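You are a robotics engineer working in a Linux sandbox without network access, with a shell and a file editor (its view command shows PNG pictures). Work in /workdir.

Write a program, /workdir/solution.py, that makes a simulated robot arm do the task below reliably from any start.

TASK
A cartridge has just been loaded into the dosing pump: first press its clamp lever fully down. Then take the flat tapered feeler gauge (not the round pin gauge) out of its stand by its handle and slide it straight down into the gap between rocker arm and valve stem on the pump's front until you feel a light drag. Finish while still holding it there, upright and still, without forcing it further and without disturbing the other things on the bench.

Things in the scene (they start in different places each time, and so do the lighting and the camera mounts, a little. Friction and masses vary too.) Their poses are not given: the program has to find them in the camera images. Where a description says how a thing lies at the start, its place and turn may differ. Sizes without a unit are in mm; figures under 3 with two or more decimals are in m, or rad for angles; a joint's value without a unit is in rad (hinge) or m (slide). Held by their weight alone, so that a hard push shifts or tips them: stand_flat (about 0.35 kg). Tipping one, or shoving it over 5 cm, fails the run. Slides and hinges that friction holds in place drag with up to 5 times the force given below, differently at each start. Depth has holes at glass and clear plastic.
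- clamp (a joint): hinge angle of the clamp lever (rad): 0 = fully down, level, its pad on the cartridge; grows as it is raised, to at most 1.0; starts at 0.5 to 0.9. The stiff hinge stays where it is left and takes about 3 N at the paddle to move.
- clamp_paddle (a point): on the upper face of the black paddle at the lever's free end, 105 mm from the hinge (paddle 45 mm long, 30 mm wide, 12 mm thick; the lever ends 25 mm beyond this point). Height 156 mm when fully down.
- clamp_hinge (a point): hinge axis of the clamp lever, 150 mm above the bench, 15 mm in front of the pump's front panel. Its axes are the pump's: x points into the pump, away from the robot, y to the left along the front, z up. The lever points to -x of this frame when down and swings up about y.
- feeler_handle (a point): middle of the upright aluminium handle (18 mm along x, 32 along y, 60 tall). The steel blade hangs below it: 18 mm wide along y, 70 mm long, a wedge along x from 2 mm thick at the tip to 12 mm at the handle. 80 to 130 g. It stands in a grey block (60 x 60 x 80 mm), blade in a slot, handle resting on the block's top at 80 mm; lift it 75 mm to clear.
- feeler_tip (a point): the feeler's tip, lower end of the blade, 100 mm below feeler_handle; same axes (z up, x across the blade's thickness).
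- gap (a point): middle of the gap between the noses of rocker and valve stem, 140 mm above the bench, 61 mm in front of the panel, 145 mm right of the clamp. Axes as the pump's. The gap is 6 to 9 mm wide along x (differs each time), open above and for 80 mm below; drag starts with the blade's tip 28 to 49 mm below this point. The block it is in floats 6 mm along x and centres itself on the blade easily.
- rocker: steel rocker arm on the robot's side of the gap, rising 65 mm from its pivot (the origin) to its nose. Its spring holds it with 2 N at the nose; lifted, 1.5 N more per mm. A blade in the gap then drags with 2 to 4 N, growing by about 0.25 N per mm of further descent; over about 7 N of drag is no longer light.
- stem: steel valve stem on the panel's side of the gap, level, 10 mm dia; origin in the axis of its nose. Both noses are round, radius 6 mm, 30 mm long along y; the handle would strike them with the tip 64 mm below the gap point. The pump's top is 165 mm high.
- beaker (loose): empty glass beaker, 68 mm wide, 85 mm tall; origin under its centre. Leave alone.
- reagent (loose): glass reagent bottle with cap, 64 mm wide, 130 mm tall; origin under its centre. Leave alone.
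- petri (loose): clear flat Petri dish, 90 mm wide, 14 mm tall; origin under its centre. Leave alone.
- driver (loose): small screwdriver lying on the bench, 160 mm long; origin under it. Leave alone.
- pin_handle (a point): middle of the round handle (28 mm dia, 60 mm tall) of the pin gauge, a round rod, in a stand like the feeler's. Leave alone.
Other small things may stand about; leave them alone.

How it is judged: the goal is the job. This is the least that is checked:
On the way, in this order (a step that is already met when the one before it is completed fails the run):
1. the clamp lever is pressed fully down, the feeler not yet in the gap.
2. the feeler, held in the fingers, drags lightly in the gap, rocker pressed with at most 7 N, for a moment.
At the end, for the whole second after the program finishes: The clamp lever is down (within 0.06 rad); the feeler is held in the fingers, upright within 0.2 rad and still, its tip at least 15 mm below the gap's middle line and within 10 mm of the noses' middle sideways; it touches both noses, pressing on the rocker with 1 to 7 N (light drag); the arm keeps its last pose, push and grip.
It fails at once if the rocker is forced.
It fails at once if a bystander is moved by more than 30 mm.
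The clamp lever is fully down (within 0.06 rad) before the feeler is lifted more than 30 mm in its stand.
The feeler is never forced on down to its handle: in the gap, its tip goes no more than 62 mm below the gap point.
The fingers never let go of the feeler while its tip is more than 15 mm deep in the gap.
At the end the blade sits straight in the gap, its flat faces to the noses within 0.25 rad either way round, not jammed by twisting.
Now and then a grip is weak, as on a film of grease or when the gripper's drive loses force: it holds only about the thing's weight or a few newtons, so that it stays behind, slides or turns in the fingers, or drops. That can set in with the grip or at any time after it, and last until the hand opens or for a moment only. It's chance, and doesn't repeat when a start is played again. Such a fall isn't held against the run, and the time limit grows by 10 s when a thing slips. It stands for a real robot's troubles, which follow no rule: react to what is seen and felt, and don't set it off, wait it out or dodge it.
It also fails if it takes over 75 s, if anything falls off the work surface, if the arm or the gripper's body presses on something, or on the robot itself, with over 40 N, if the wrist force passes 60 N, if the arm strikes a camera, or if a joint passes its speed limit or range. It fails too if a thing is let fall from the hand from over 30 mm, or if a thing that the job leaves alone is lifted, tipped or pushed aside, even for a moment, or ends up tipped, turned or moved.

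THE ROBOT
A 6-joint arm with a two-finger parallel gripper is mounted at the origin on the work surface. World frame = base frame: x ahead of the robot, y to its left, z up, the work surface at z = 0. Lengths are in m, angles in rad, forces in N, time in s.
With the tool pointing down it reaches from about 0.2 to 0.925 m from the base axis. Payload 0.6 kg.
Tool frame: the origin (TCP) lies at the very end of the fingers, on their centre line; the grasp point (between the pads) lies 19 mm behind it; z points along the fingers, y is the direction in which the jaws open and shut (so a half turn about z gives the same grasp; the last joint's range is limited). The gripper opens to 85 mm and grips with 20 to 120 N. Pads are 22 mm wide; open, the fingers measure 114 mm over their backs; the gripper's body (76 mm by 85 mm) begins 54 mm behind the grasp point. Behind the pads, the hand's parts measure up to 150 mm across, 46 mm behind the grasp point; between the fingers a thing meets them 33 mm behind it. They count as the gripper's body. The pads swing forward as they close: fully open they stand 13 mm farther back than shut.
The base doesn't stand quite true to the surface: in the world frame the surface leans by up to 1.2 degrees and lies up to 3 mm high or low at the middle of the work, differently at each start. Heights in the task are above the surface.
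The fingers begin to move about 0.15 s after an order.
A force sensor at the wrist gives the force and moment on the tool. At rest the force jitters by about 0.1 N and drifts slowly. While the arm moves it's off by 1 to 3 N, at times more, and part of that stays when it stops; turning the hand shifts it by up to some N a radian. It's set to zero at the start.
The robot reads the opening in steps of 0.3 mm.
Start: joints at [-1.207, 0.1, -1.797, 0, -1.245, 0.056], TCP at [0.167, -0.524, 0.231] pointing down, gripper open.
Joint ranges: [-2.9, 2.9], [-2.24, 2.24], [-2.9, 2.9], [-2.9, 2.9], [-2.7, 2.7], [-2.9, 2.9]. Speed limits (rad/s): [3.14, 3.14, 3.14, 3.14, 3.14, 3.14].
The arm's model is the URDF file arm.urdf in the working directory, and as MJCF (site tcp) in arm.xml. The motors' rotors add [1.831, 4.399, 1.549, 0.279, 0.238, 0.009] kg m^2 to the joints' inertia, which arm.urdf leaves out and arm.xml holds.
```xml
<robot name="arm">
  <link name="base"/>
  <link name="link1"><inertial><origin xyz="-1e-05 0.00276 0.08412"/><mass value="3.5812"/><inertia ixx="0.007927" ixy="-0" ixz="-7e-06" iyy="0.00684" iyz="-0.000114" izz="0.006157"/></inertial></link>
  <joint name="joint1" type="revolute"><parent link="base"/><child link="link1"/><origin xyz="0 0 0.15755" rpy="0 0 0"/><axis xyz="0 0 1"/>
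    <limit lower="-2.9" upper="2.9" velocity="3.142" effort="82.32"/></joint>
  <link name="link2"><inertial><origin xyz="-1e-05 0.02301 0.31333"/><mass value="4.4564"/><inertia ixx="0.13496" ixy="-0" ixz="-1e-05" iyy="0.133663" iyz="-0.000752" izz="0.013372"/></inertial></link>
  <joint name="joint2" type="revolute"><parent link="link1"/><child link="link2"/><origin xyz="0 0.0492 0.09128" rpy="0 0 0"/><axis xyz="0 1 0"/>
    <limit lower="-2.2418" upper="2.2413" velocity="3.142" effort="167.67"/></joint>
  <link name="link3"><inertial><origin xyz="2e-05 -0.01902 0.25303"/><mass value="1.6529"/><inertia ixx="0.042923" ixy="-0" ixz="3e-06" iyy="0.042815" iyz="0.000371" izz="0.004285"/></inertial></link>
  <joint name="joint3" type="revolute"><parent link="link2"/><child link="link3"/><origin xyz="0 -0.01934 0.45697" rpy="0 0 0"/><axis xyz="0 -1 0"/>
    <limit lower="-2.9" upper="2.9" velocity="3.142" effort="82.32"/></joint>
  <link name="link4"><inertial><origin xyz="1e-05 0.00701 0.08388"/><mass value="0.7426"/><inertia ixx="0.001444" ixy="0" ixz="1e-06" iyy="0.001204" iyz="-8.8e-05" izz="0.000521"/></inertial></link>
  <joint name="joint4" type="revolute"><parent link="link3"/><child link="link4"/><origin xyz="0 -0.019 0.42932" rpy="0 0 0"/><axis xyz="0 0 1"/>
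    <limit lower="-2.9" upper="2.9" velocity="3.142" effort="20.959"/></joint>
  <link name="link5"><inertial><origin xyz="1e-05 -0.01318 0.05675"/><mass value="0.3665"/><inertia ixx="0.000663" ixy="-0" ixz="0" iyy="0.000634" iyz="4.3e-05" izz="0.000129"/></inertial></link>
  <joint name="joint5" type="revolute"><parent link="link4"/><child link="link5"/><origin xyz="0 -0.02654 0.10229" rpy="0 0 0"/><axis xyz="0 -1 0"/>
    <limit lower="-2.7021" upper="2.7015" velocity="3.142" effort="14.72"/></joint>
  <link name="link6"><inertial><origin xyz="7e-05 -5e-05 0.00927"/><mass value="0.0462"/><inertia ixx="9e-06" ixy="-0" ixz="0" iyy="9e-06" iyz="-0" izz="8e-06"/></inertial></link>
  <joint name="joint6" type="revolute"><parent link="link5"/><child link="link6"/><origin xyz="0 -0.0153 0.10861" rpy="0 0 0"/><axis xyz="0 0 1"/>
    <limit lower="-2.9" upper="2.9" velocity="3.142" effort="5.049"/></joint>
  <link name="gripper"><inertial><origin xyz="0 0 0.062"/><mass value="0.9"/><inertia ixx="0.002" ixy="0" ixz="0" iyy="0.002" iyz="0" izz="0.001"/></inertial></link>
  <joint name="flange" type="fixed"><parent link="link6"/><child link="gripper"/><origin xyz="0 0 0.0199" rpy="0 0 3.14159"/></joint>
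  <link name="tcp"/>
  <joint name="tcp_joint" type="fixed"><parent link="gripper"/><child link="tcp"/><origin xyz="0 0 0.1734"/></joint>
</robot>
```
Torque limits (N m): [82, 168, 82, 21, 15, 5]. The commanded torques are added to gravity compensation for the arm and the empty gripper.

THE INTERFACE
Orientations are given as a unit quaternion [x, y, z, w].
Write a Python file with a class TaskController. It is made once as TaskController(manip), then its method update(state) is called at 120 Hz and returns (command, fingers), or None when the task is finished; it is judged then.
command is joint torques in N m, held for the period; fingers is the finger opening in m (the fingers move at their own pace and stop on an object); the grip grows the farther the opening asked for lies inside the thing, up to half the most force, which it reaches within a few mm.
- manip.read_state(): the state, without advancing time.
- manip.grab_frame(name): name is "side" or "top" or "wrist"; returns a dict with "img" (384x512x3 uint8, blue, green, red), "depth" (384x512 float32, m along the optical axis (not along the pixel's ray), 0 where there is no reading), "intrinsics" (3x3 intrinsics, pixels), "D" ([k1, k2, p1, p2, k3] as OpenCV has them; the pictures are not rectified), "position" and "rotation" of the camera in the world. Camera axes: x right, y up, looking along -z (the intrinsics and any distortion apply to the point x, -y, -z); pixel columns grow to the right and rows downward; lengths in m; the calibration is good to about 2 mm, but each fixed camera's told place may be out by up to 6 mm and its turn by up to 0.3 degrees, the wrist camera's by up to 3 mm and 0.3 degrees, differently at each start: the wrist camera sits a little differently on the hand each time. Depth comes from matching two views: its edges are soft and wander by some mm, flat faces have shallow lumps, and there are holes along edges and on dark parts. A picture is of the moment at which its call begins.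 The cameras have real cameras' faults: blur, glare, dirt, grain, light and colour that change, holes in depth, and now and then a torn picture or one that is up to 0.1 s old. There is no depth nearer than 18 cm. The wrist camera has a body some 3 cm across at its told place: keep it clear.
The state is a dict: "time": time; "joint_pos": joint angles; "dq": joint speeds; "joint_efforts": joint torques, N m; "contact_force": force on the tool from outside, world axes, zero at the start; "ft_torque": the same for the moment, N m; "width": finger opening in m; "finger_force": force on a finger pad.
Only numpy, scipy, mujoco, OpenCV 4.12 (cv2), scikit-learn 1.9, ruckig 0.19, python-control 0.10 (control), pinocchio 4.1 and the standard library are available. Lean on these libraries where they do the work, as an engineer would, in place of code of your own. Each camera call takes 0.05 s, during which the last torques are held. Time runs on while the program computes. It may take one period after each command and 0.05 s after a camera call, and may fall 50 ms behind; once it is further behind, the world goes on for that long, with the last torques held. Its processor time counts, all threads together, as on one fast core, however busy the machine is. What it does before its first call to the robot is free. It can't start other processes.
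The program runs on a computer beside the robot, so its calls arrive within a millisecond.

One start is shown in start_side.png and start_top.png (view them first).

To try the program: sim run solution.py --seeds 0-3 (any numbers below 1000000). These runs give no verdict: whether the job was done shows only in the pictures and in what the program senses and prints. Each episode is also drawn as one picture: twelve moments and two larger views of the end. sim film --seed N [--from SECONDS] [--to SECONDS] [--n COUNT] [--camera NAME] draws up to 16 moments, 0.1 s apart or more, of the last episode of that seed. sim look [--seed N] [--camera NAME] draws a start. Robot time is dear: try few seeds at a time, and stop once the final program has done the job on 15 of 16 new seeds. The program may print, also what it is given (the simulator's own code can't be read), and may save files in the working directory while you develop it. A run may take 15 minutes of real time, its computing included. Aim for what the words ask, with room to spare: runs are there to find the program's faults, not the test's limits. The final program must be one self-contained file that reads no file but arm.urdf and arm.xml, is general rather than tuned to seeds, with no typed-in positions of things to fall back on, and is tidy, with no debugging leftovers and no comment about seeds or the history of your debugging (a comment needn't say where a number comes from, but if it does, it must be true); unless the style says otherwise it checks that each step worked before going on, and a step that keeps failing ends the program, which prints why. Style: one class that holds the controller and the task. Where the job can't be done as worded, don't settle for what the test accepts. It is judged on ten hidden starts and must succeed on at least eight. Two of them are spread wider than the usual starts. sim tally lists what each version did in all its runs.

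```bash
cd /workdir; ls -la; cat arm.xml; sim --help; nproc
```

View /workdir/start_side.png

View /workdir/start_top.png

```text
total 548
drwxr-xr-x  3 agent agent   4096 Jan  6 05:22 .
drwxr-xr-x 23 root  root    4096 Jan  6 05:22 ..
-rw-r--r--  1 agent agent   3026 Jan  1  1970 arm.urdf
-rw-r--r--  1 agent agent   2065 Jan  1  1970 arm.xml
drwxr-xr-x  2 agent agent   4096 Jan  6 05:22 pics
-rw-r--r--  1 agent agent 279805 Jan  1  1970 start_side.png
-rw-r--r--  1 agent agent 257223 Jan  1  1970 start_top.png
<mujoco model="arm">
  <compiler angle="radian" eulerseq="XYZ"/>
  <worldbody>
    <body name="link1" pos="0 0 0.15755" euler="0 0 0">
      <joint name="joint1" axis="0 0 1" range="-2.9 2.9" armature="1.83"/>
      <inertial pos="-1e-05 0.00276 0.08412" mass="3.5812" fullinertia="0.007927 0.00684 0.006157 -0 -7e-06 -0.000114"/>
      <body name="link2" pos="0 0.0492 0.09128" euler="0 0 0">
        <joint name="joint2" axis="0 1 0" range="-2.2418 2.2413" armature="4.4"/>
        <inertial pos="-1e-05 0.02301 0.31333" mass="4.4564" fullinertia="0.13496 0.133663 0.013372 -0 -1e-05 -0.000752"/>
        <body name="link3" pos="0 -0.01934 0.45697" euler="0 0 0">
          <joint name="joint3" axis="0 -1 0" range="-2.9 2.9" armature="1.55"/>
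          <inertial pos="2e-05 -0.01902 0.25303" mass="1.6529" fullinertia="0.042923 0.042815 0.004285 -0 3e-06 0.000371"/>
          <body name="link4" pos="0 -0.019 0.42932" euler="0 0 0">
            <joint name="joint4" axis="0 0 1" range="-2.9 2.9" armature="0.279"/>
            <inertial pos="1e-05 0.00701 0.08388" mass="0.7426" fullinertia="0.001444 0.001204 0.000521 0 1e-06 -8.8e-05"/>
            <body name="link5" pos="0 -0.02654 0.10229" euler="0 0 0">
              <joint name="joint5" axis="0 -1 0" range="-2.7021 2.7015" armature="0.238"/>
              <inertial pos="1e-05 -0.01318 0.05675" mass="0.3665" fullinertia="0.000663 0.000634 0.000129 -0 0 4.3e-05"/>
              <body name="link6" pos="0 -0.0153 0.10861" euler="0 0 0">
                <joint name="joint6" axis="0 0 1" range="-2.9 2.9" armature="0.00859"/>
                <inertial pos="7e-05 -5e-05 0.00927" mass="0.0462" fullinertia="9e-06 9e-06 8e-06 -0 0 -0"/>
                <body name="gripper" pos="0 0 0.0199" euler="0 0 3.14159">
                  <inertial pos="0 0 0.062" mass="0.9" diaginertia="0.002 0.002 0.001"/>
                  <site name="tcp" pos="0 0 0.1734"/>
                </body>
              </body>
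            </body>
          </body>
        </body>
      </body>
    </body>
  </worldbody>
</mujoco>usage: sim [-h] {run,look,film,tally} ...

positional arguments:
  {run,look,film,tally}

options:
  -h, --help            show this help message and exit
4
```

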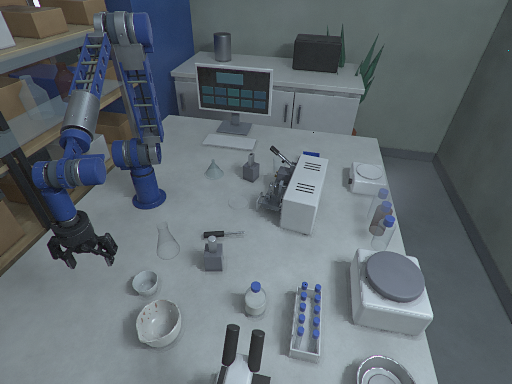

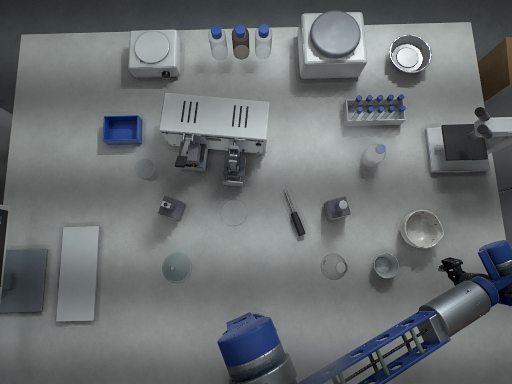

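```bash
cd /workdir; for c in run look film tally; do sim $c --help; done; ls pics; sim look --seed 1; sim look --seed 2 --camera top; sim look --seed 2 --camera wrist; ls pics; python3 -c "import matplotlib; print(matplotlib.__version__)"; python3 --version
```

```text
usage: sim run [-h] [--seeds SEEDS] [--film] program

positional arguments:
  program

options:
  -h, --help     show this help message and exit
  --seeds SEEDS
  --film
usage: sim look [-h] [--seed SEED] [--camera CAMERA]

options:
  -h, --help       show this help message and exit
  --seed SEED
  --camera CAMERA
usage: sim film [-h] [--seed SEED] [--from START] [--to STOP] [--n N]
                [--camera CAMERA]

options:
  -h, --help       show this help message and exit
  --seed SEED
  --from START
  --to STOP
  --n N
  --camera CAMERA
usage: sim tally [-h] [program]

positional arguments:
  program

options:
  -h, --help  show this help message and exit
picture: /workdir/pics/look_1.png
picture: /workdir/pics/look_2.png
picture: /workdir/pics/look_3.png
look_1.png
look_2.png
look_3.png
3.11.2
Python 3.13.15
```

View /workdir/pics/look_1.png

View /workdir/pics/look_2.png

View /workdir/pics/look_3.png

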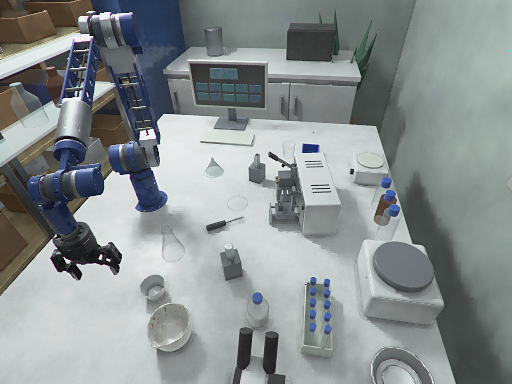

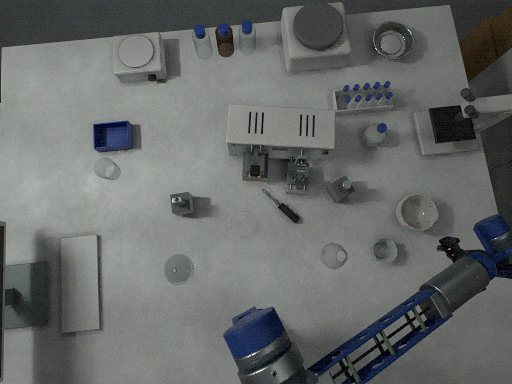

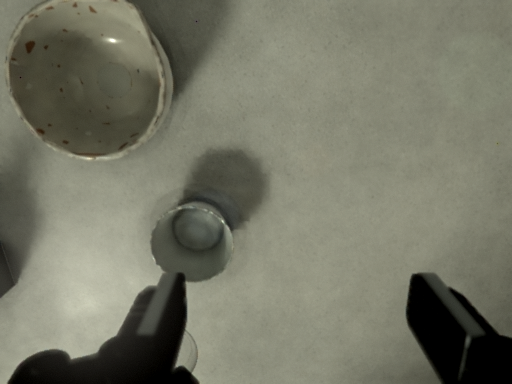

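```bash
cd /workdir; mkdir -p data dev; cat > dev/cap.py <<'E'
import numpy as np, pickle, time, os
class TaskController:
    def __init__(s, m): s.m=m
    def update(s, st):
        fr={n:[s.m.grab_frame(n) for _ in range(2)] for n in ("top","side","wrist")}
        k=len([f for f in os.listdir('/workdir/data') if f.startswith('cap')])
        pickle.dump((st,fr),open(f'/workdir/data/cap{k}.pkl','wb'))
        print(st); 
        for n in fr: print(n,{a:b for a,b in fr[n][0].items() if a not in('img','depth')})
        print(s.m.read_state())
        return None
E
sim run dev/cap.py --seeds 0-5 | cut -c1-250 | head -90; ls data pics
```

```text
seed 0: ran (1.6 s)
  peaks (forces smoothed over 0.04 s; joint_speed as a share of its limit): {'wrist_N': 0.08, 'joint_speed': 0.0}
  printed:
    {'time': 0.0, 'joint_pos': array([-1.20662182e+00,  1.00295712e-01, -1.79837692e+00,  7.15941058e-05,
           -1.24474845e+00,  5.63316075e-02]), 'dq': array([ 4.17631275e-04, -2.41460934e-04, -8.42701146e-04, -3.48953344e-04,
           -6.94753321e-04, -2.43656512e-05]), 'joint_efforts': array([-8.40262699e-02, -1.67026871e+01,  1.40464825e+01, -4.58973380e-01,
            3.24876301e-02,  2.17763494e-03]), 'contact_force': array([0., 0., 0.]), 'ft_torque': array([-4.61706673e-05, -6.49636040e-04,  3.92971597e-04]), 'finger_force': 0.0, 'width': 0.08554199999999999}
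    top {'intrinsics': array([[391.672,   0.   , 253.028],
           [  0.   , 391.672, 173.652],
           [  0.   ,   0.   ,   1.   ]]), 'D': array([0., 0., 0., 0., 0.]), 'position': array([ 0.26130551, -0.03972445,  1.3146374 ]), 'rotation': array([-0.07298213,  0.06679175,  0.70652853, -0.70073527])}
    side {'intrinsics': array([[293.384,   0.   , 256.524],
           [  0.   , 293.432, 185.292],
           [  0.   ,   0.   ,   1.   ]]), 'D': array([-3.283e-02,  3.659e-02, -2.300e-04,  3.000e-05, -1.260e-02]), 'position': array([ 0.65068533, -0.90685364,  0.85984787]), 'rotation': array([0.43495107, 0.03581231, 0.08389841, 0.89582147])}
    wrist {'intrinsics': array([[390.50666667,   0.        , 255.788     ],
           [  0.        , 390.50666667, 194.85466667],
           [  0.        ,   0.        ,   1.        ]]), 'D': array([0., 0., 0., 0., 0.]), 'position': array([ 0.20543799, -0.59488388,  0.37275018]), 'rotation': array([ 0.02410433, -0.15788699,  0.97546864, -0.15149787])}
    {'time': 0.3, 'joint_pos': array([-1.20659620e+00,  1.00334858e-01, -1.79846003e+00,  4.42125569e-05,
           -1.24472816e+00,  5.63174279e-02]), 'dq': array([-0.0004456 , -0.00011017, -0.0003295 ,  0.00105479, -0.00062188,
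           -0.0001969 ]), 'joint_efforts': array([-8.24959623e-02, -1.66857825e+01,  1.39685467e+01, -4.61310400e-01,
            1.73286878e-02, -1.83643303e-03]), 'contact_force': array([-0.04076653,  0.01805051, -0.02510607]), 'ft_torque': array([ 0.00671404,  0.00156903, -0.0005922 ]), 'finger_force': 0.0, 'width': 0.08554199999999999}
seed 1: ran (1.6 s)
  peaks (forces smoothed over 0.04 s; joint_speed as a share of its limit): {'wrist_N': 0.07, 'joint_speed': 0.0}
  printed:
    {'time': 0.0, 'joint_pos': array([-1.20660741e+00,  1.00328791e-01, -1.79841788e+00,  2.93627495e-05,
           -1.24473623e+00,  5.64158521e-02]), 'dq': array([-1.57145520e-04,  1.63126546e-04, -7.19513910e-04, -3.83509099e-05,
            8.99482244e-04,  6.95693376e-04]), 'joint_efforts': array([ 2.65414889e-01, -1.68418120e+01,  1.40105967e+01, -4.21188551e-01,
            2.81915212e-02,  5.06871815e-03]), 'contact_force': array([0., 0., 0.]), 'ft_torque': array([0.00752965, 0.00501948, 0.00283726]), 'finger_force': 0.0, 'width': 0.08554199999999999}
    top {'intrinsics': array([[391.672,   0.   , 253.028],
           [  0.   , 391.672, 173.652],
           [  0.   ,   0.   ,   1.   ]]), 'D': array([0., 0., 0., 0., 0.]), 'position': array([ 0.2654624 , -0.01305331,  1.33682438]), 'rotation': array([-0.06822783,  0.06564075,  0.71833189, -0.68922822])}
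    side {'intrinsics': array([[293.384,   0.   , 256.524],
           [  0.   , 293.432, 185.292],
           [  0.   ,   0.   ,   1.   ]]), 'D': array([-3.283e-02,  3.659e-02, -2.300e-04,  3.000e-05, -1.260e-02]), 'position': array([ 0.66454197, -0.88193191,  0.87948157]), 'rotation': array([0.42347568, 0.05159736, 0.06396136, 0.90217238])}
    wrist {'intrinsics': array([[390.50666667,   0.        , 255.788     ],
           [  0.        , 390.50666667, 194.85466667],
           [  0.        ,   0.        ,   1.        ]]), 'D': array([0., 0., 0., 0., 0.]), 'position': array([ 0.20542753, -0.59489005,  0.37275153]), 'rotation': array([ 0.02410774, -0.15788486,  0.97547007, -0.15149034])}
    {'time': 0.3, 'joint_pos': array([-1.20661440e+00,  1.00344547e-01, -1.79846061e+00,  3.66280614e-05,
           -1.24471374e+00,  5.63929713e-02]), 'dq': array([-0.00017669,  0.00034999, -0.00072732, -0.00043073,  0.00023387,
           -0.00011604]), 'joint_efforts': array([ 2.62469700e-01, -1.68203921e+01,  1.39303108e+01, -4.23591562e-01,
            4.58295730e-03,  1.52878135e-03]), 'contact_force': array([-0.06109993, -0.04531681, -0.00108042]), 'ft_torque': array([-0.00121348,  0.00222899, -0.00795144]), 'finger_force': 0.0, 'width': 0.08554199999999999}
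seed 2: ran (1.6 s)
  peaks (forces smoothed over 0.04 s; joint_speed as a share of its limit): {'wrist_N': 0.07, 'joint_speed': 0.0}
  printed:
    {'time': 0.0, 'joint_pos': array([-1.20654283e+00,  1.00325193e-01, -1.79840196e+00,  7.17870233e-05,
           -1.24477565e+00,  5.64411423e-02]), 'dq': array([-0.00026027, -0.00035518,  0.00051589,  0.00029465,  0.00049913,
           -0.00063364]), 'joint_efforts': array([-1.65464731e-01, -1.66860090e+01,  1.40540966e+01, -4.67936329e-01,
            3.55608457e-02, -3.89217018e-03]), 'contact_force': array([0., 0., 0.]), 'ft_torque': array([-0.00011559,  0.00109389,  0.0008249 ]), 'finger_force': 0.0, 'width': 0.08554199999999999}
    top {'intrinsics': array([[391.672,   0.   , 253.028],
           [  0.   , 391.672, 173.652],
           [  0.   ,   0.   ,   1.   ]]), 'D': array([0., 0., 0., 0., 0.]), 'position': array([ 0.25006722, -0.01612496,  1.33714459]), 'rotation': array([-0.0728852 ,  0.07230501,  0.74040612, -0.66427292])}
    side {'intrinsics': array([[293.384,   0.   , 256.524],
           [  0.   , 293.432, 185.292],
           [  0.   ,   0.   ,   1.   ]]), 'D': array([-3.283e-02,  3.659e-02, -2.300e-04,  3.000e-05, -1.260e-02]), 'position': array([ 0.64307672, -0.89141415,  0.89116778]), 'rotation': array([0.41779254, 0.02850839, 0.08260781, 0.90432992])}
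    wrist {'intrinsics': array([[390.50666667,   0.        , 255.788     ],
           [  0.        , 390.50666667, 194.85466667],
           [  0.        ,   0.        ,   1.        ]]), 'D': array([0., 0., 0., 0., 0.]), 'position': array([ 0.20543777, -0.5948814 ,  0.37275403]), 'rotation': array([ 0.02410348, -0.1578881 ,  0.97546821, -0.15149966])}
    {'time': 0.3, 'joint_pos': array([-1.20660647e+00,  1.00331018e-01, -1.79838269e+00,  6.15907100e-05,
           -1.24472977e+00,  5.64057433e-02]), 'dq': array([ 7.86669810e-05,  3.85992277e-04,  4.24891141e-05, -4.51987329e-04,
            1.16470510e-04, -3.45914888e-04]), 'joint_efforts': array([-1.71494944e-01, -1.66587779e+01,  1.39765996e+01, -4.70484682e-01,
            1.78881822e-02, -2.26575894e-03]), 'contact_force': array([ 0.04062978, -0.07403955, -0.0207696 ]), 'ft_torque': array([ 0.01124979,  0.00423695, -0.00088152]), 'finger_force': 0.0, 'width': 0.08554199999999999}
seed 3: ran (1.6 s)
  peaks (forces smoothed over 0.04 s; joint_speed as a share of its limit): {'wrist_N': 0.06, 'joint_speed': 0.0}
  printed:
    {'time': 0.0, 'joint_pos': array([-1.20656543e+00,  1.00328197e-01, -1.79842602e+00,  7.36620645e-05,
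           -1.24468745e+00,  5.63989005e-02]), 'dq': array([-3.97505748e-04,  4.31484108e-04,  7.99106293e-05,  4.60730358e-04,
           -1.71287784e-04, -4.44955883e-04]), 'joint_efforts': array([-3.37364036e-01, -1.70072293e+01,  1.39631709e+01, -4.82347584e-01,
            1.23543920e-02, -7.47534895e-04]), 'contact_force': array([0., 0., 0.]), 'ft_torque': array([-0.00592768,  0.00092844,  0.00451882]), 'finger_force': 0.0, 'width': 0.08554199999999999}
    top {'intrinsics': array([[391.672,   0.   , 253.028],
           [  0.   , 391.672, 173.652],
           [  0.   ,   0.   ,   1.   ]]), 'D': array([0., 0., 0., 0., 0.]), 'position': array([ 0.24128499, -0.02205125,  1.33236215]), 'rotation': array([ 0.07262468, -0.06324345, -0.69596971,  0.71158421])}
    side {'intrinsics': array([[293.384,   0.   , 256.524],
           [  0.   , 293.432, 185.292],
           [  0.   ,   0.   ,   1.   ]]), 'D': array([-3.283e-02,  3.659e-02, -2.300e-04,  3.000e-05, -1.260e-02]), 'position': array([ 0.61275353, -0.87835371,  0.86316235]), 'rotation': array([0.42672135, 0.02580827, 0.08662778, 0.89985468])}
    wrist {'intrinsics': array([[390.50666667,   0.        , 255.788     ],
           [  0.        , 390.50666667, 194.85466667],
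           [  0.        ,   0.        ,   1.        ]]), 'D': array([0., 0., 0., 0., 0.]), 'position': array([ 0.20544714, -0.59488498,  0.37275026]), 'rotation': array([ 0.02410044, -0.15788391,  0.97546837, -0.15150347])}
    {'time': 0.3, 'joint_pos': array([-1.20651915e+00,  1.00334054e-01, -1.79842359e+00,  5.55113298e-05,
           -1.24472876e+00,  5.64268279e-02]), 'dq': array([ 2.42538889e-04, -3.78352684e-04,  6.25963185e-04, -7.50175567e-05,
           -4.31506450e-04,  6.47517975e-04]), 'joint_efforts': array([-3.37053319e-01, -1.69720755e+01,  1.38794485e+01, -4.89237273e-01,
            1.46255475e-03,  3.80408197e-03]), 'contact_force': array([-0.03677305,  0.03702872, -0.04129161]), 'ft_torque': array([-0.00123901,  0.01433195, -0.00680975]), 'finger_force': 0.0, 'width': 0.08554199999999999}
seed 4: ran (1.6 s)
  peaks (forces smoothed over 0.04 s; joint_speed as a share of its limit): {'wrist_N': 0.06, 'joint_speed': 0.0}
  printed:
    {'time': 0.0, 'joint_pos': array([-1.20659730e+00,  1.00332853e-01, -1.79840433e+00,  8.03770979e-05,
           -1.24472678e+00,  5.63968047e-02]), 'dq': array([-8.82552801e-05,  2.13819008e-04, -2.47913649e-04, -3.74702420e-04,
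           -3.84699643e-04,  1.70038437e-04]), 'joint_efforts': array([ 2.14122474e-01, -1.69455957e+01,  1.39813766e+01, -4.25384276e-01,
            1.01876204e-02, -2.95706329e-03]), 'contact_force': array([0., 0., 0.]), 'ft_torque': array([ 0.00105152, -0.0019667 ,  0.00920319]), 'finger_force': 0.0, 'width': 0.08554199999999999}
    top {'intrinsics': array([[391.672,   0.   , 253.028],
           [  0.   , 391.672, 173.652],
           [  0.   ,   0.   ,   1.   ]]), 'D': array([0., 0., 0., 0., 0.]), 'position': array([ 0.26014572, -0.02289311,  1.34226943]), 'rotation': array([ 0.07000295, -0.06815407, -0.67156774,  0.73447354])}
data:
cap0.pkl
cap1.pkl
cap2.pkl
cap3.pkl
cap4.pkl
cap5.pkl

pics:
look_1.png
look_2.png
look_3.png
```

```bash
cd /workdir; cat > dev/u.py <<'E'
import numpy as np, pickle, cv2
from scipy.spatial.transform import Rotation as Rot
def cloud(f):
    d=f['depth']; h,w=d.shape
    u,v=np.meshgrid(np.arange(w),np.arange(h))
    n=cv2.undistortPoints(np.stack([u,v],-1).reshape(-1,1,2).astype(np.float64),f['intrinsics'],f['D']).reshape(h,w,2)
    P=np.stack([n[...,0]*d,-n[...,1]*d,-d],-1)
    P=P@Rot.from_quat(f['rotation']).as_matrix().T+f['position']
    P[d<=0]=np.nan
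    return P
def proj(f,P):
    c=(np.atleast_2d(P)-f['position'])@Rot.from_quat(f['rotation']).as_matrix()*[1,-1,-1]
    return cv2.projectPoints(c,np.zeros(3),np.zeros(3),f['intrinsics'],f['D'])[0].reshape(-1,2)
E
cat > dev/v1.py <<'E'
from u import *
import matplotlib; matplotlib.use('Agg'); import matplotlib.pyplot as plt
fig,ax=plt.subplots(3,4,figsize=(20,14))
for k in range(6):
    st,fr=pickle.load(open(f'../data/cap{k}.pkl','rb'))
    f=fr['top'][0]; P=cloud(f)
    a=ax.flat[2*k]; a.imshow(f['img'][...,::-1]); a.set_xlim(100,400); a.set_ylim(290,60)
    a=ax.flat[2*k+1]; a.imshow(P[...,2],vmin=-.02,vmax=.22,cmap='turbo'); a.set_xlim(100,400); a.set_ylim(290,60)
plt.tight_layout(); plt.savefig('../pics/a.png',dpi=90)
E
cd dev; python3 v1.py
```

View /workdir/pics/a.png

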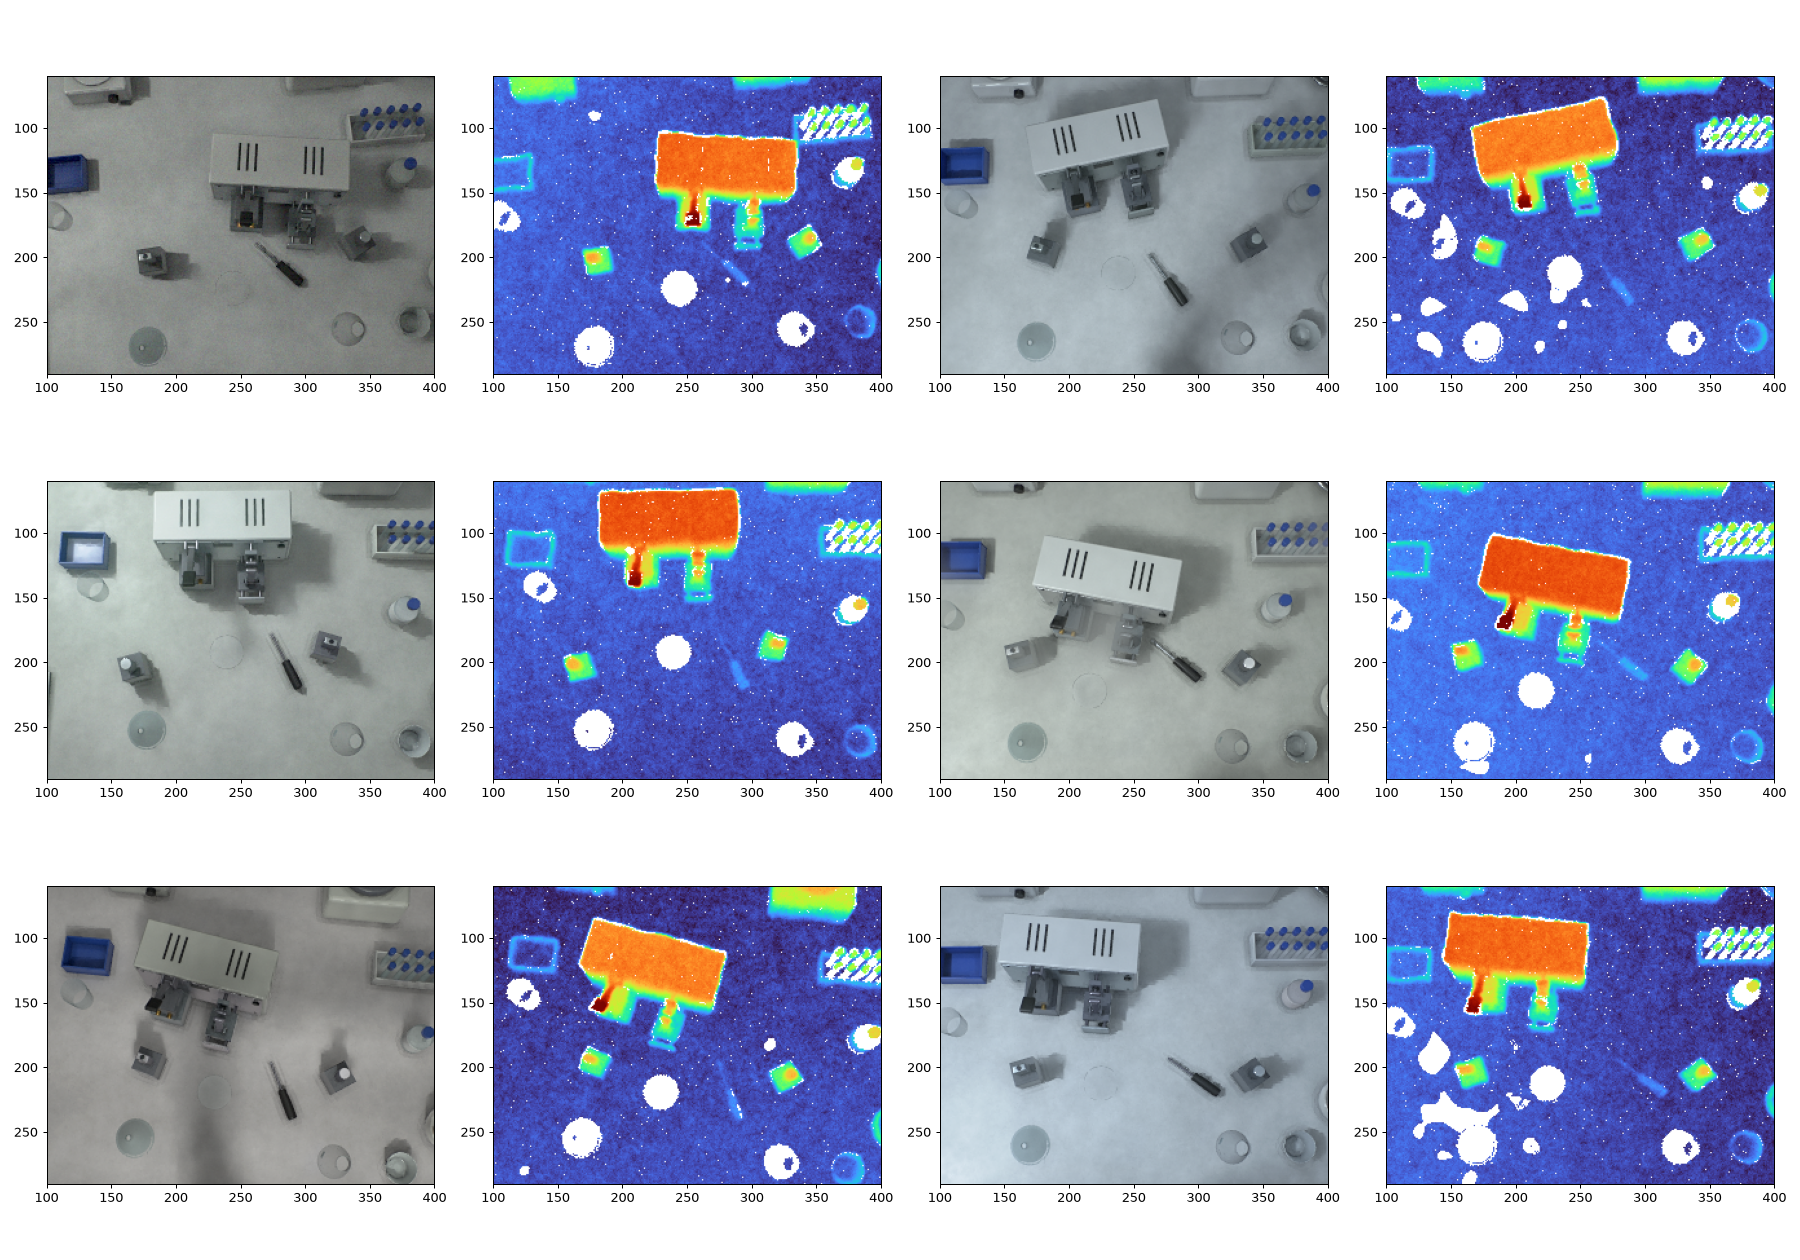

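```bash
cd /workdir/dev; cat > v2.py <<'E'
from u import *
import mujoco
from scipy import ndimage as ndi
m=mujoco.MjModel.from_xml_path('../arm.xml'); d=mujoco.MjData(m)
def plane(P):
    p=P[::3,::3].reshape(-1,3); p=p[np.isfinite(p[:,0])]
    p=p[(p[:,0]>.15)&(p[:,0]<.85)&(abs(p[:,1])<.5)&(abs(p[:,2])<.05)]
    A=np.c_[p[:,:2],np.ones(len(p))]; k=np.ones(len(p),bool)
    for t in(.02,.01,.006,.006):
        c=np.linalg.lstsq(A[k],p[k,2],rcond=None)[0]; r=p[:,2]-A@c; k=abs(r)<t
    return c,r[k].std()
for k in range(6):
    st,fr=pickle.load(open(f'../data/cap{k}.pkl','rb'))
    d.qpos[:]=st['joint_pos']; mujoco.mj_kinematics(m,d); R=d.site_xmat[0].reshape(3,3); p=d.site_xpos[0]
    w=fr['wrist'][0]
    if k<2: print(R.round(3),p,R.T@(w['position']-p),(R.T@Rot.from_quat(w['rotation']).as_matrix()).round(3))
    P=cloud(fr['top'][0]); c,s=plane(P); print(k,c.round(4),s,c@[.5,0,1],'side',plane(cloud(fr['side'][0]))[0].round(4))
    H=P[...,2]-P[...,:2]@c[:2]-c[2]
    lab,n=ndi.label(ndi.binary_opening(ndi.binary_closing(abs(H-.165)<.012),iterations=3))
    for i in range(1,n+1):
        q=P[lab==i]; q=q[np.isfinite(q[:,0])]
        if len(q)>800: print('  ',np.round(cv2.minAreaRect((q[:,:2]*1000).astype(np.float32))[:2],1).ravel(),cv2.minAreaRect((q[:,:2]*1000).astype(np.float32))[2],np.nanmedian(H[lab==i]))
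    lab,n=ndi.label(H>.05)
    for i in range(1,n+1):
        q=P[lab==i]
        if 100<len(q)<700: print('     s',len(q),np.round(cv2.minAreaRect((q[:,:2]*1000).astype(np.float32))[:2],1).ravel(),np.percentile(H[lab==i],[30,50,98]).round(3))
E
python3 v2.py
```

```text
[[ 0.303 -0.953 -0.001]
 [-0.953 -0.303  0.002]
 [-0.002  0.    -1.   ]] [ 0.16646596 -0.52351611  0.23036639] [ 0.07954593 -0.01551415 -0.14254052] [[ 0.     0.95   0.314]
 [ 1.    -0.     0.001]
 [ 0.001  0.314 -0.95 ]]
0 [ 0.0072  0.0132 -0.0024] 0.002994121381127005 0.0011756088933319443 side [ 0.0069  0.0157 -0.0026]
   [ 625.7 -127.3  335.6  155.5] 80.84966278076172 0.16460708926252848
     s 121 [1019.6   18.1   34.    64.3] [0.14  0.148 0.158]
     s 105 [1010.1  -61.    31.1   51.7] [0.139 0.146 0.156]
     s 119 [1014.3   98.    33.1   54.4] [0.138 0.144 0.154]
     s 342 [ 436.  -313.1   59.8   67.2] [0.076 0.081 0.143]
     s 370 [446.9 217.4  66.1  65.6] [0.077 0.082 0.145]
     s 240 [ 335.3 -573.4  117.2   85.1] [0.056 0.06  0.07 ]
     s 117 [ 325.6 -507.2  103.8   39.6] [0.058 0.063 0.072]
     s 114 [405.6 758.8  65.3  35.2] [0.128 0.135 0.148]
     s 382 [ 237.  -565.5   54.8  198.8] [0.319 0.333 0.404]
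     s 339 [237.3 766.   44.9 230.5] [0.11  0.124 0.141]
     s 149 [ 47.6 766.6 140.9  39.2] [0.11  0.121 0.133]
[[ 0.303 -0.953 -0.001]
 [-0.953 -0.303  0.002]
 [-0.002  0.    -1.   ]] [ 0.16642255 -0.52353574  0.23035808] [ 0.07954827 -0.0155456  -0.14254518] [[ 0.     0.95   0.314]
 [ 1.    -0.001  0.001]
 [ 0.001  0.314 -0.95 ]]
1 [-0.0176  0.0036  0.0082] 0.0029063229263067607 -0.0005607282766034189 side [-0.0192 -0.0017  0.0043]
   [709.9  76.3 139.4 342.1] 9.3782958984375 0.16377505251298236
     s 121 [1003.2  -48.5   53.    35.4] [0.137 0.146 0.154]
     s 111 [1006.    30.7   68.2   33.6] [0.137 0.143 0.152]
     s 108 [1011.9  112.1   76.8   35.3] [0.136 0.144 0.15 ]
     s 370 [ 446.6 -300.5   60.    75.5] [0.075 0.08  0.135]
     s 349 [450.  232.8  64.3  64.4] [0.073 0.078 0.141]
     s 454 [295.2 773.8 293.   55.3] [0.106 0.126 0.151]
     s 426 [ 323.  -538.9  119.2  125.5] [0.057 0.06  0.072]
     s 403 [ 218.1 -529.4   49.3  151.2] [0.304 0.322 0.391]
     s 153 [110.4  37.4   8.1  69.2] [0.344 0.362 0.429]
2 [ 0.0196  0.003  -0.0059] 0.0029104235282637484 0.0038828641392056086 side [ 0.0215  0.0009 -0.0191]
   [742.1  56.6 143.5 337.2] 2.862623453140259 0.16432846727803874
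     s 114 [996.6  96.4  44.6  33.5] [0.137 0.144 0.156]
     s 116 [999.5  15.5  46.6  33.6] [0.138 0.144 0.154]
     s 107 [995.  -64.   40.5  36.7] [0.138 0.144 0.153]
     s 330 [ 448.1 -213.    60.8   67. ] [0.073 0.078 0.141]
     s 361 [382.8 278.5  64.6  63. ] [0.077 0.081 0.141]
     s 391 [ 325.5 -551.8  120.   128. ] [0.057 0.06  0.072]
     s 175 [ 228.9 -536.8   42.   109.2] [0.312 0.325 0.357]
3 [-0.0008  0.0129  0.0105] 0.0029067912649282535 0.01006980627926541 side [-0.0051  0.0132  0.006 ]
   [609.7  41.5 337.  157.6] 78.74983215332031 0.16405231815765503
     s 113 [1015.1  -62.2   29.9   63.6] [0.138 0.146 0.152]
     s 110 [1021.   100.1   79.3   33.2] [0.138 0.145 0.155]
     s 121 [1009.5   19.1   58.5   33.7] [0.138 0.145 0.153]
     s 368 [445.9 262.3  67.2  63.1] [0.075 0.079 0.141]
     s 375 [ 414.  -289.5   62.3   67.6] [0.074 0.079 0.139]
     s 394 [ 326.6 -547.   125.7  119.6] [0.057 0.061 0.072]
4 [-0.0134 -0.0034  0.0034] 0.0029539301442066163 -0.0032929517927415496 side [-0.0147 -0.0011  0.0093]
   [653.7 105.3 338.9 166.9] 80.32307434082031 0.16431197867149805
     s 110 [1002.5   96.6   44.6   34.7] [0.14  0.149 0.156]
     s 109 [1004.    17.1   53.6   31.1] [0.137 0.145 0.155]
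     s 104 [1012.   -60.    67.5   35.3] [0.136 0.142 0.152]
     s 464 [340.5 765.7  42.5 187.9] [0.127 0.136 0.173]
     s 328 [417.1 231.5  64.2  60.2] [0.076 0.081 0.144]
     s 342 [ 425.  -260.6   58.4   69. ] [0.079 0.084 0.142]
     s 282 [ 328.2 -567.6  118.9   94.9] [0.056 0.059 0.069]
     s 120 [ 309.5 -500.8   92.9   30.6] [0.059 0.062 0.073]
     s 218 [ 217.2 -509.8   33.8   43.5] [0.294 0.308 0.342]
     s 110 [108.8  31.1   7.6  65.8] [0.345 0.357 0.417]
5 [-0.0014  0.0181  0.0005] 0.0029312981405170643 -0.0002290379280926949 side [0.0008 0.019  0.0041]
   [692.  135.7 337.5 160.3] 85.12187194824219 0.16450930068879838
     s 119 [1011.7   14.    34.    74. ] [0.137 0.146 0.157]
     s 112 [1002.5  -64.    30.2   50.6] [0.14  0.147 0.155]
     s 114 [1005.1   93.8   34.    51.8] [0.135 0.144 0.152]
     s 378 [407.1 255.6  64.3  64.9] [0.075 0.08  0.14 ]
     s 360 [ 391.9 -313.1   58.3   70.6] [0.076 0.08  0.143]
     s 378 [ 322.5 -548.2  117.9  129.3] [0.056 0.061 0.071]
     s 400 [ 227.9 -547.4   48.7  155.8] [0.319 0.333 0.403]
```

```bash
cd /workdir/dev; cat > ex.py <<'E'
import numpy as np, pickle, os, cv2, mujoco
from scipy import ndimage as ndi
from scipy.spatial.transform import Rotation as Rot
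import sys; sys.path.insert(0,'/workdir/dev')
from u import cloud
DT=1/120
def down(yaw):
    c,s=np.cos(yaw),np.sin(yaw); return np.array([[c,s,0],[s,-c,0],[0,0,-1.]])
class TaskController:
    def __init__(s,manip):
        s.manip=manip; s.m=mujoco.MjModel.from_xml_path('arm.xml'); s.m.opt.gravity[:]=0; s.d=mujoco.MjData(s.m)
        s.task=s.run(); s.log=[]; s.fr=[]; s.qd=None; s.I=np.zeros(6); s.fing=.085
    def fk(s,q):
        s.d.qpos[:]=q; mujoco.mj_kinematics(s.m,s.d); return s.d.site_xpos[0].copy(),s.d.site_xmat[0].reshape(3,3).copy()
    def ik(s,p,R,q,n=2):
        J=np.zeros((6,6))
        for _ in range(n):
            p0,R0=s.fk(q); mujoco.mj_comPos(s.m,s.d); mujoco.mj_jacSite(s.m,s.d,J[:3],J[3:],0)
            q=q+np.linalg.solve(J,np.r_[p-p0,Rot.from_matrix(R@R0.T).as_rotvec()])
        return q
    def update(s,st):
        s.st=st
        if s.qd is None: s.qd=st['joint_pos'].copy(); s.vd=np.zeros(6); s.yaw=np.arctan2(*s.fk(s.qd)[1][[1,0],0]); s.p=s.fk(s.qd)[0]
        q0=s.qd
        try: next(s.task)
        except StopIteration:
            k=len([f for f in os.listdir('/workdir/data') if f.startswith('ex')])
            pickle.dump((s.log,s.fr),open(f'/workdir/data/ex{k}.pkl','wb')); return None
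        st=s.manip.read_state(); q=st['joint_pos']; dq=st['dq']
        v=(s.qd-q0)/DT; a=(v-s.vd)/DT; s.vd=v
        e=q0-q; w=np.array([30,30,30,40,40,50.])
        s.I+=e*DT
        s.d.qpos[:]=q; s.d.qvel[:]=dq; s.d.qacc[:]=a+w*w*e+1.6*w*(v-dq)+w**3*.2*s.I
        mujoco.mj_inverse(s.m,s.d); tau=s.d.qfrc_inverse.copy()
        s.log.append(np.r_[st['time'],q0,q,dq,tau,st['contact_force'],st['ft_torque'],s.fk(q)[0],s.fk(q0)[0],v])
        return tau,s.fing
    def move(s,p,yaw,T):
        p0,y0=s.p,s.yaw; n=int(T/DT)
        for i in range(1,n+1):
            x=i/n; x=x**3*(10-15*x+6*x*x)
            s.p=p0+(np.array(p)-p0)*x; s.yaw=y0+(yaw-y0)*x; s.qd=s.ik(s.p,down(s.yaw),s.qd); yield
    def wait(s,T):
        for i in range(int(T/DT)): yield
    def snap(s,name):
        yield from s.wait(.3)
        for _ in range(2):
            f=s.manip.grab_frame('wrist'); f['q']=s.st['joint_pos']; f['name']=name; s.fr.append(f); yield
    def run(s):
        f=s.manip.grab_frame('top'); P=cloud(f); f['name']='top'; s.fr.append(f); yield
        p=P[::3,::3].reshape(-1,3); p=p[np.isfinite(p[:,0])]
        p=p[(p[:,0]>.15)&(p[:,0]<.85)&(abs(p[:,1])<.5)&(abs(p[:,2])<.05)]
        A=np.c_[p[:,:2],np.ones(len(p))]; k=np.ones(len(p),bool)
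        for t in(.02,.01,.006,.006):
            c=np.linalg.lstsq(A[k],p[k,2],rcond=None)[0]; k=abs(p[:,2]-A@c)<t
        H=P[...,2]-P[...,:2]@c[:2]-c[2]
        lab,n=ndi.label(ndi.binary_opening(ndi.binary_closing(abs(H-.165)<.012),iterations=7))
        i=np.argmax(np.bincount(lab.ravel())[1:])+1; q=P[lab==i][:,:2]; q=q[np.isfinite(q[:,0])]
        C=q.mean(0); ex=np.linalg.eigh(np.cov(q.T))[1][:,0]; ex*=np.sign(ex[0]); ey=np.array([-ex[1],ex[0]]); yaw=np.arctan2(ex[1],ex[0])
        lab,n=ndi.label(H>.05); S=[]
        for i in range(1,n+1):
            q=P[lab==i]
            if 250<len(q)<500 and .13<np.percentile(H[lab==i],98)<.155 and abs(q[:,1].mean())<.45: S.append(q[:,:2].mean(0))
        S.sort(key=lambda a:a[1]); print(C,yaw,S)
        yield from s.move(s.p+[0,0,.1],s.yaw,.7)
        yield from s.move(np.r_[S[0],.33],0,1.5)
        yield from s.move(np.r_[S[0],.24],0,.8); yield from s.snap('s0')
        yield from s.move(np.r_[S[0],.33],0,.8)
        g=C-ex*.13-ey*.06
        yield from s.move(np.r_[g,.33],yaw-np.pi/2,1.5); yield from s.snap('g0')
        yield from s.move(np.r_[g,.24],yaw-np.pi/2,.8); yield from s.snap('g1')
        yield from s.move(np.r_[g,.20],yaw-np.pi/2,3); yield from s.snap('g2')
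        yield from s.move(np.r_[g,.35],yaw-np.pi/2,1)
        yield from s.move(np.r_[g+ey*.14,.35],yaw+np.pi/2,2.2); yield from s.snap('c0')
        yield from s.move(np.r_[S[1],.33],0,1.5)
        yield from s.move(np.r_[S[1],.24],0,.8); yield from s.snap('s1')
E
cd ..; sim run dev/ex.py --seeds 0-1; ls pics
```

```text
seed 0: ran (18.46 s)
  peaks (forces smoothed over 0.04 s; joint_speed as a share of its limit): {'wrist_N': 7.27, 'joint_speed': 0.9}
  printed:
    [0.61948454 0.03867094] -0.19485749933153504 [array([ 0.40867052, -0.28259535]), array([0.44021537, 0.25443318])]
seed 1: ran (18.46 s)
  peaks (forces smoothed over 0.04 s; joint_speed as a share of its limit): {'wrist_N': 7.5, 'joint_speed': 0.75}
  printed:
    [0.70784086 0.07809341] 0.16655075475659753 [array([ 0.44140497, -0.29085665]), array([0.44469561, 0.22585142])]
seed 0 drawn, picture: /workdir/pics/film_8_0.png
seed 1 drawn, picture: /workdir/pics/film_8_1.png
2 run
a.png
film_8_0.png
film_8_1.png
look_1.png
look_2.png
look_3.png
```

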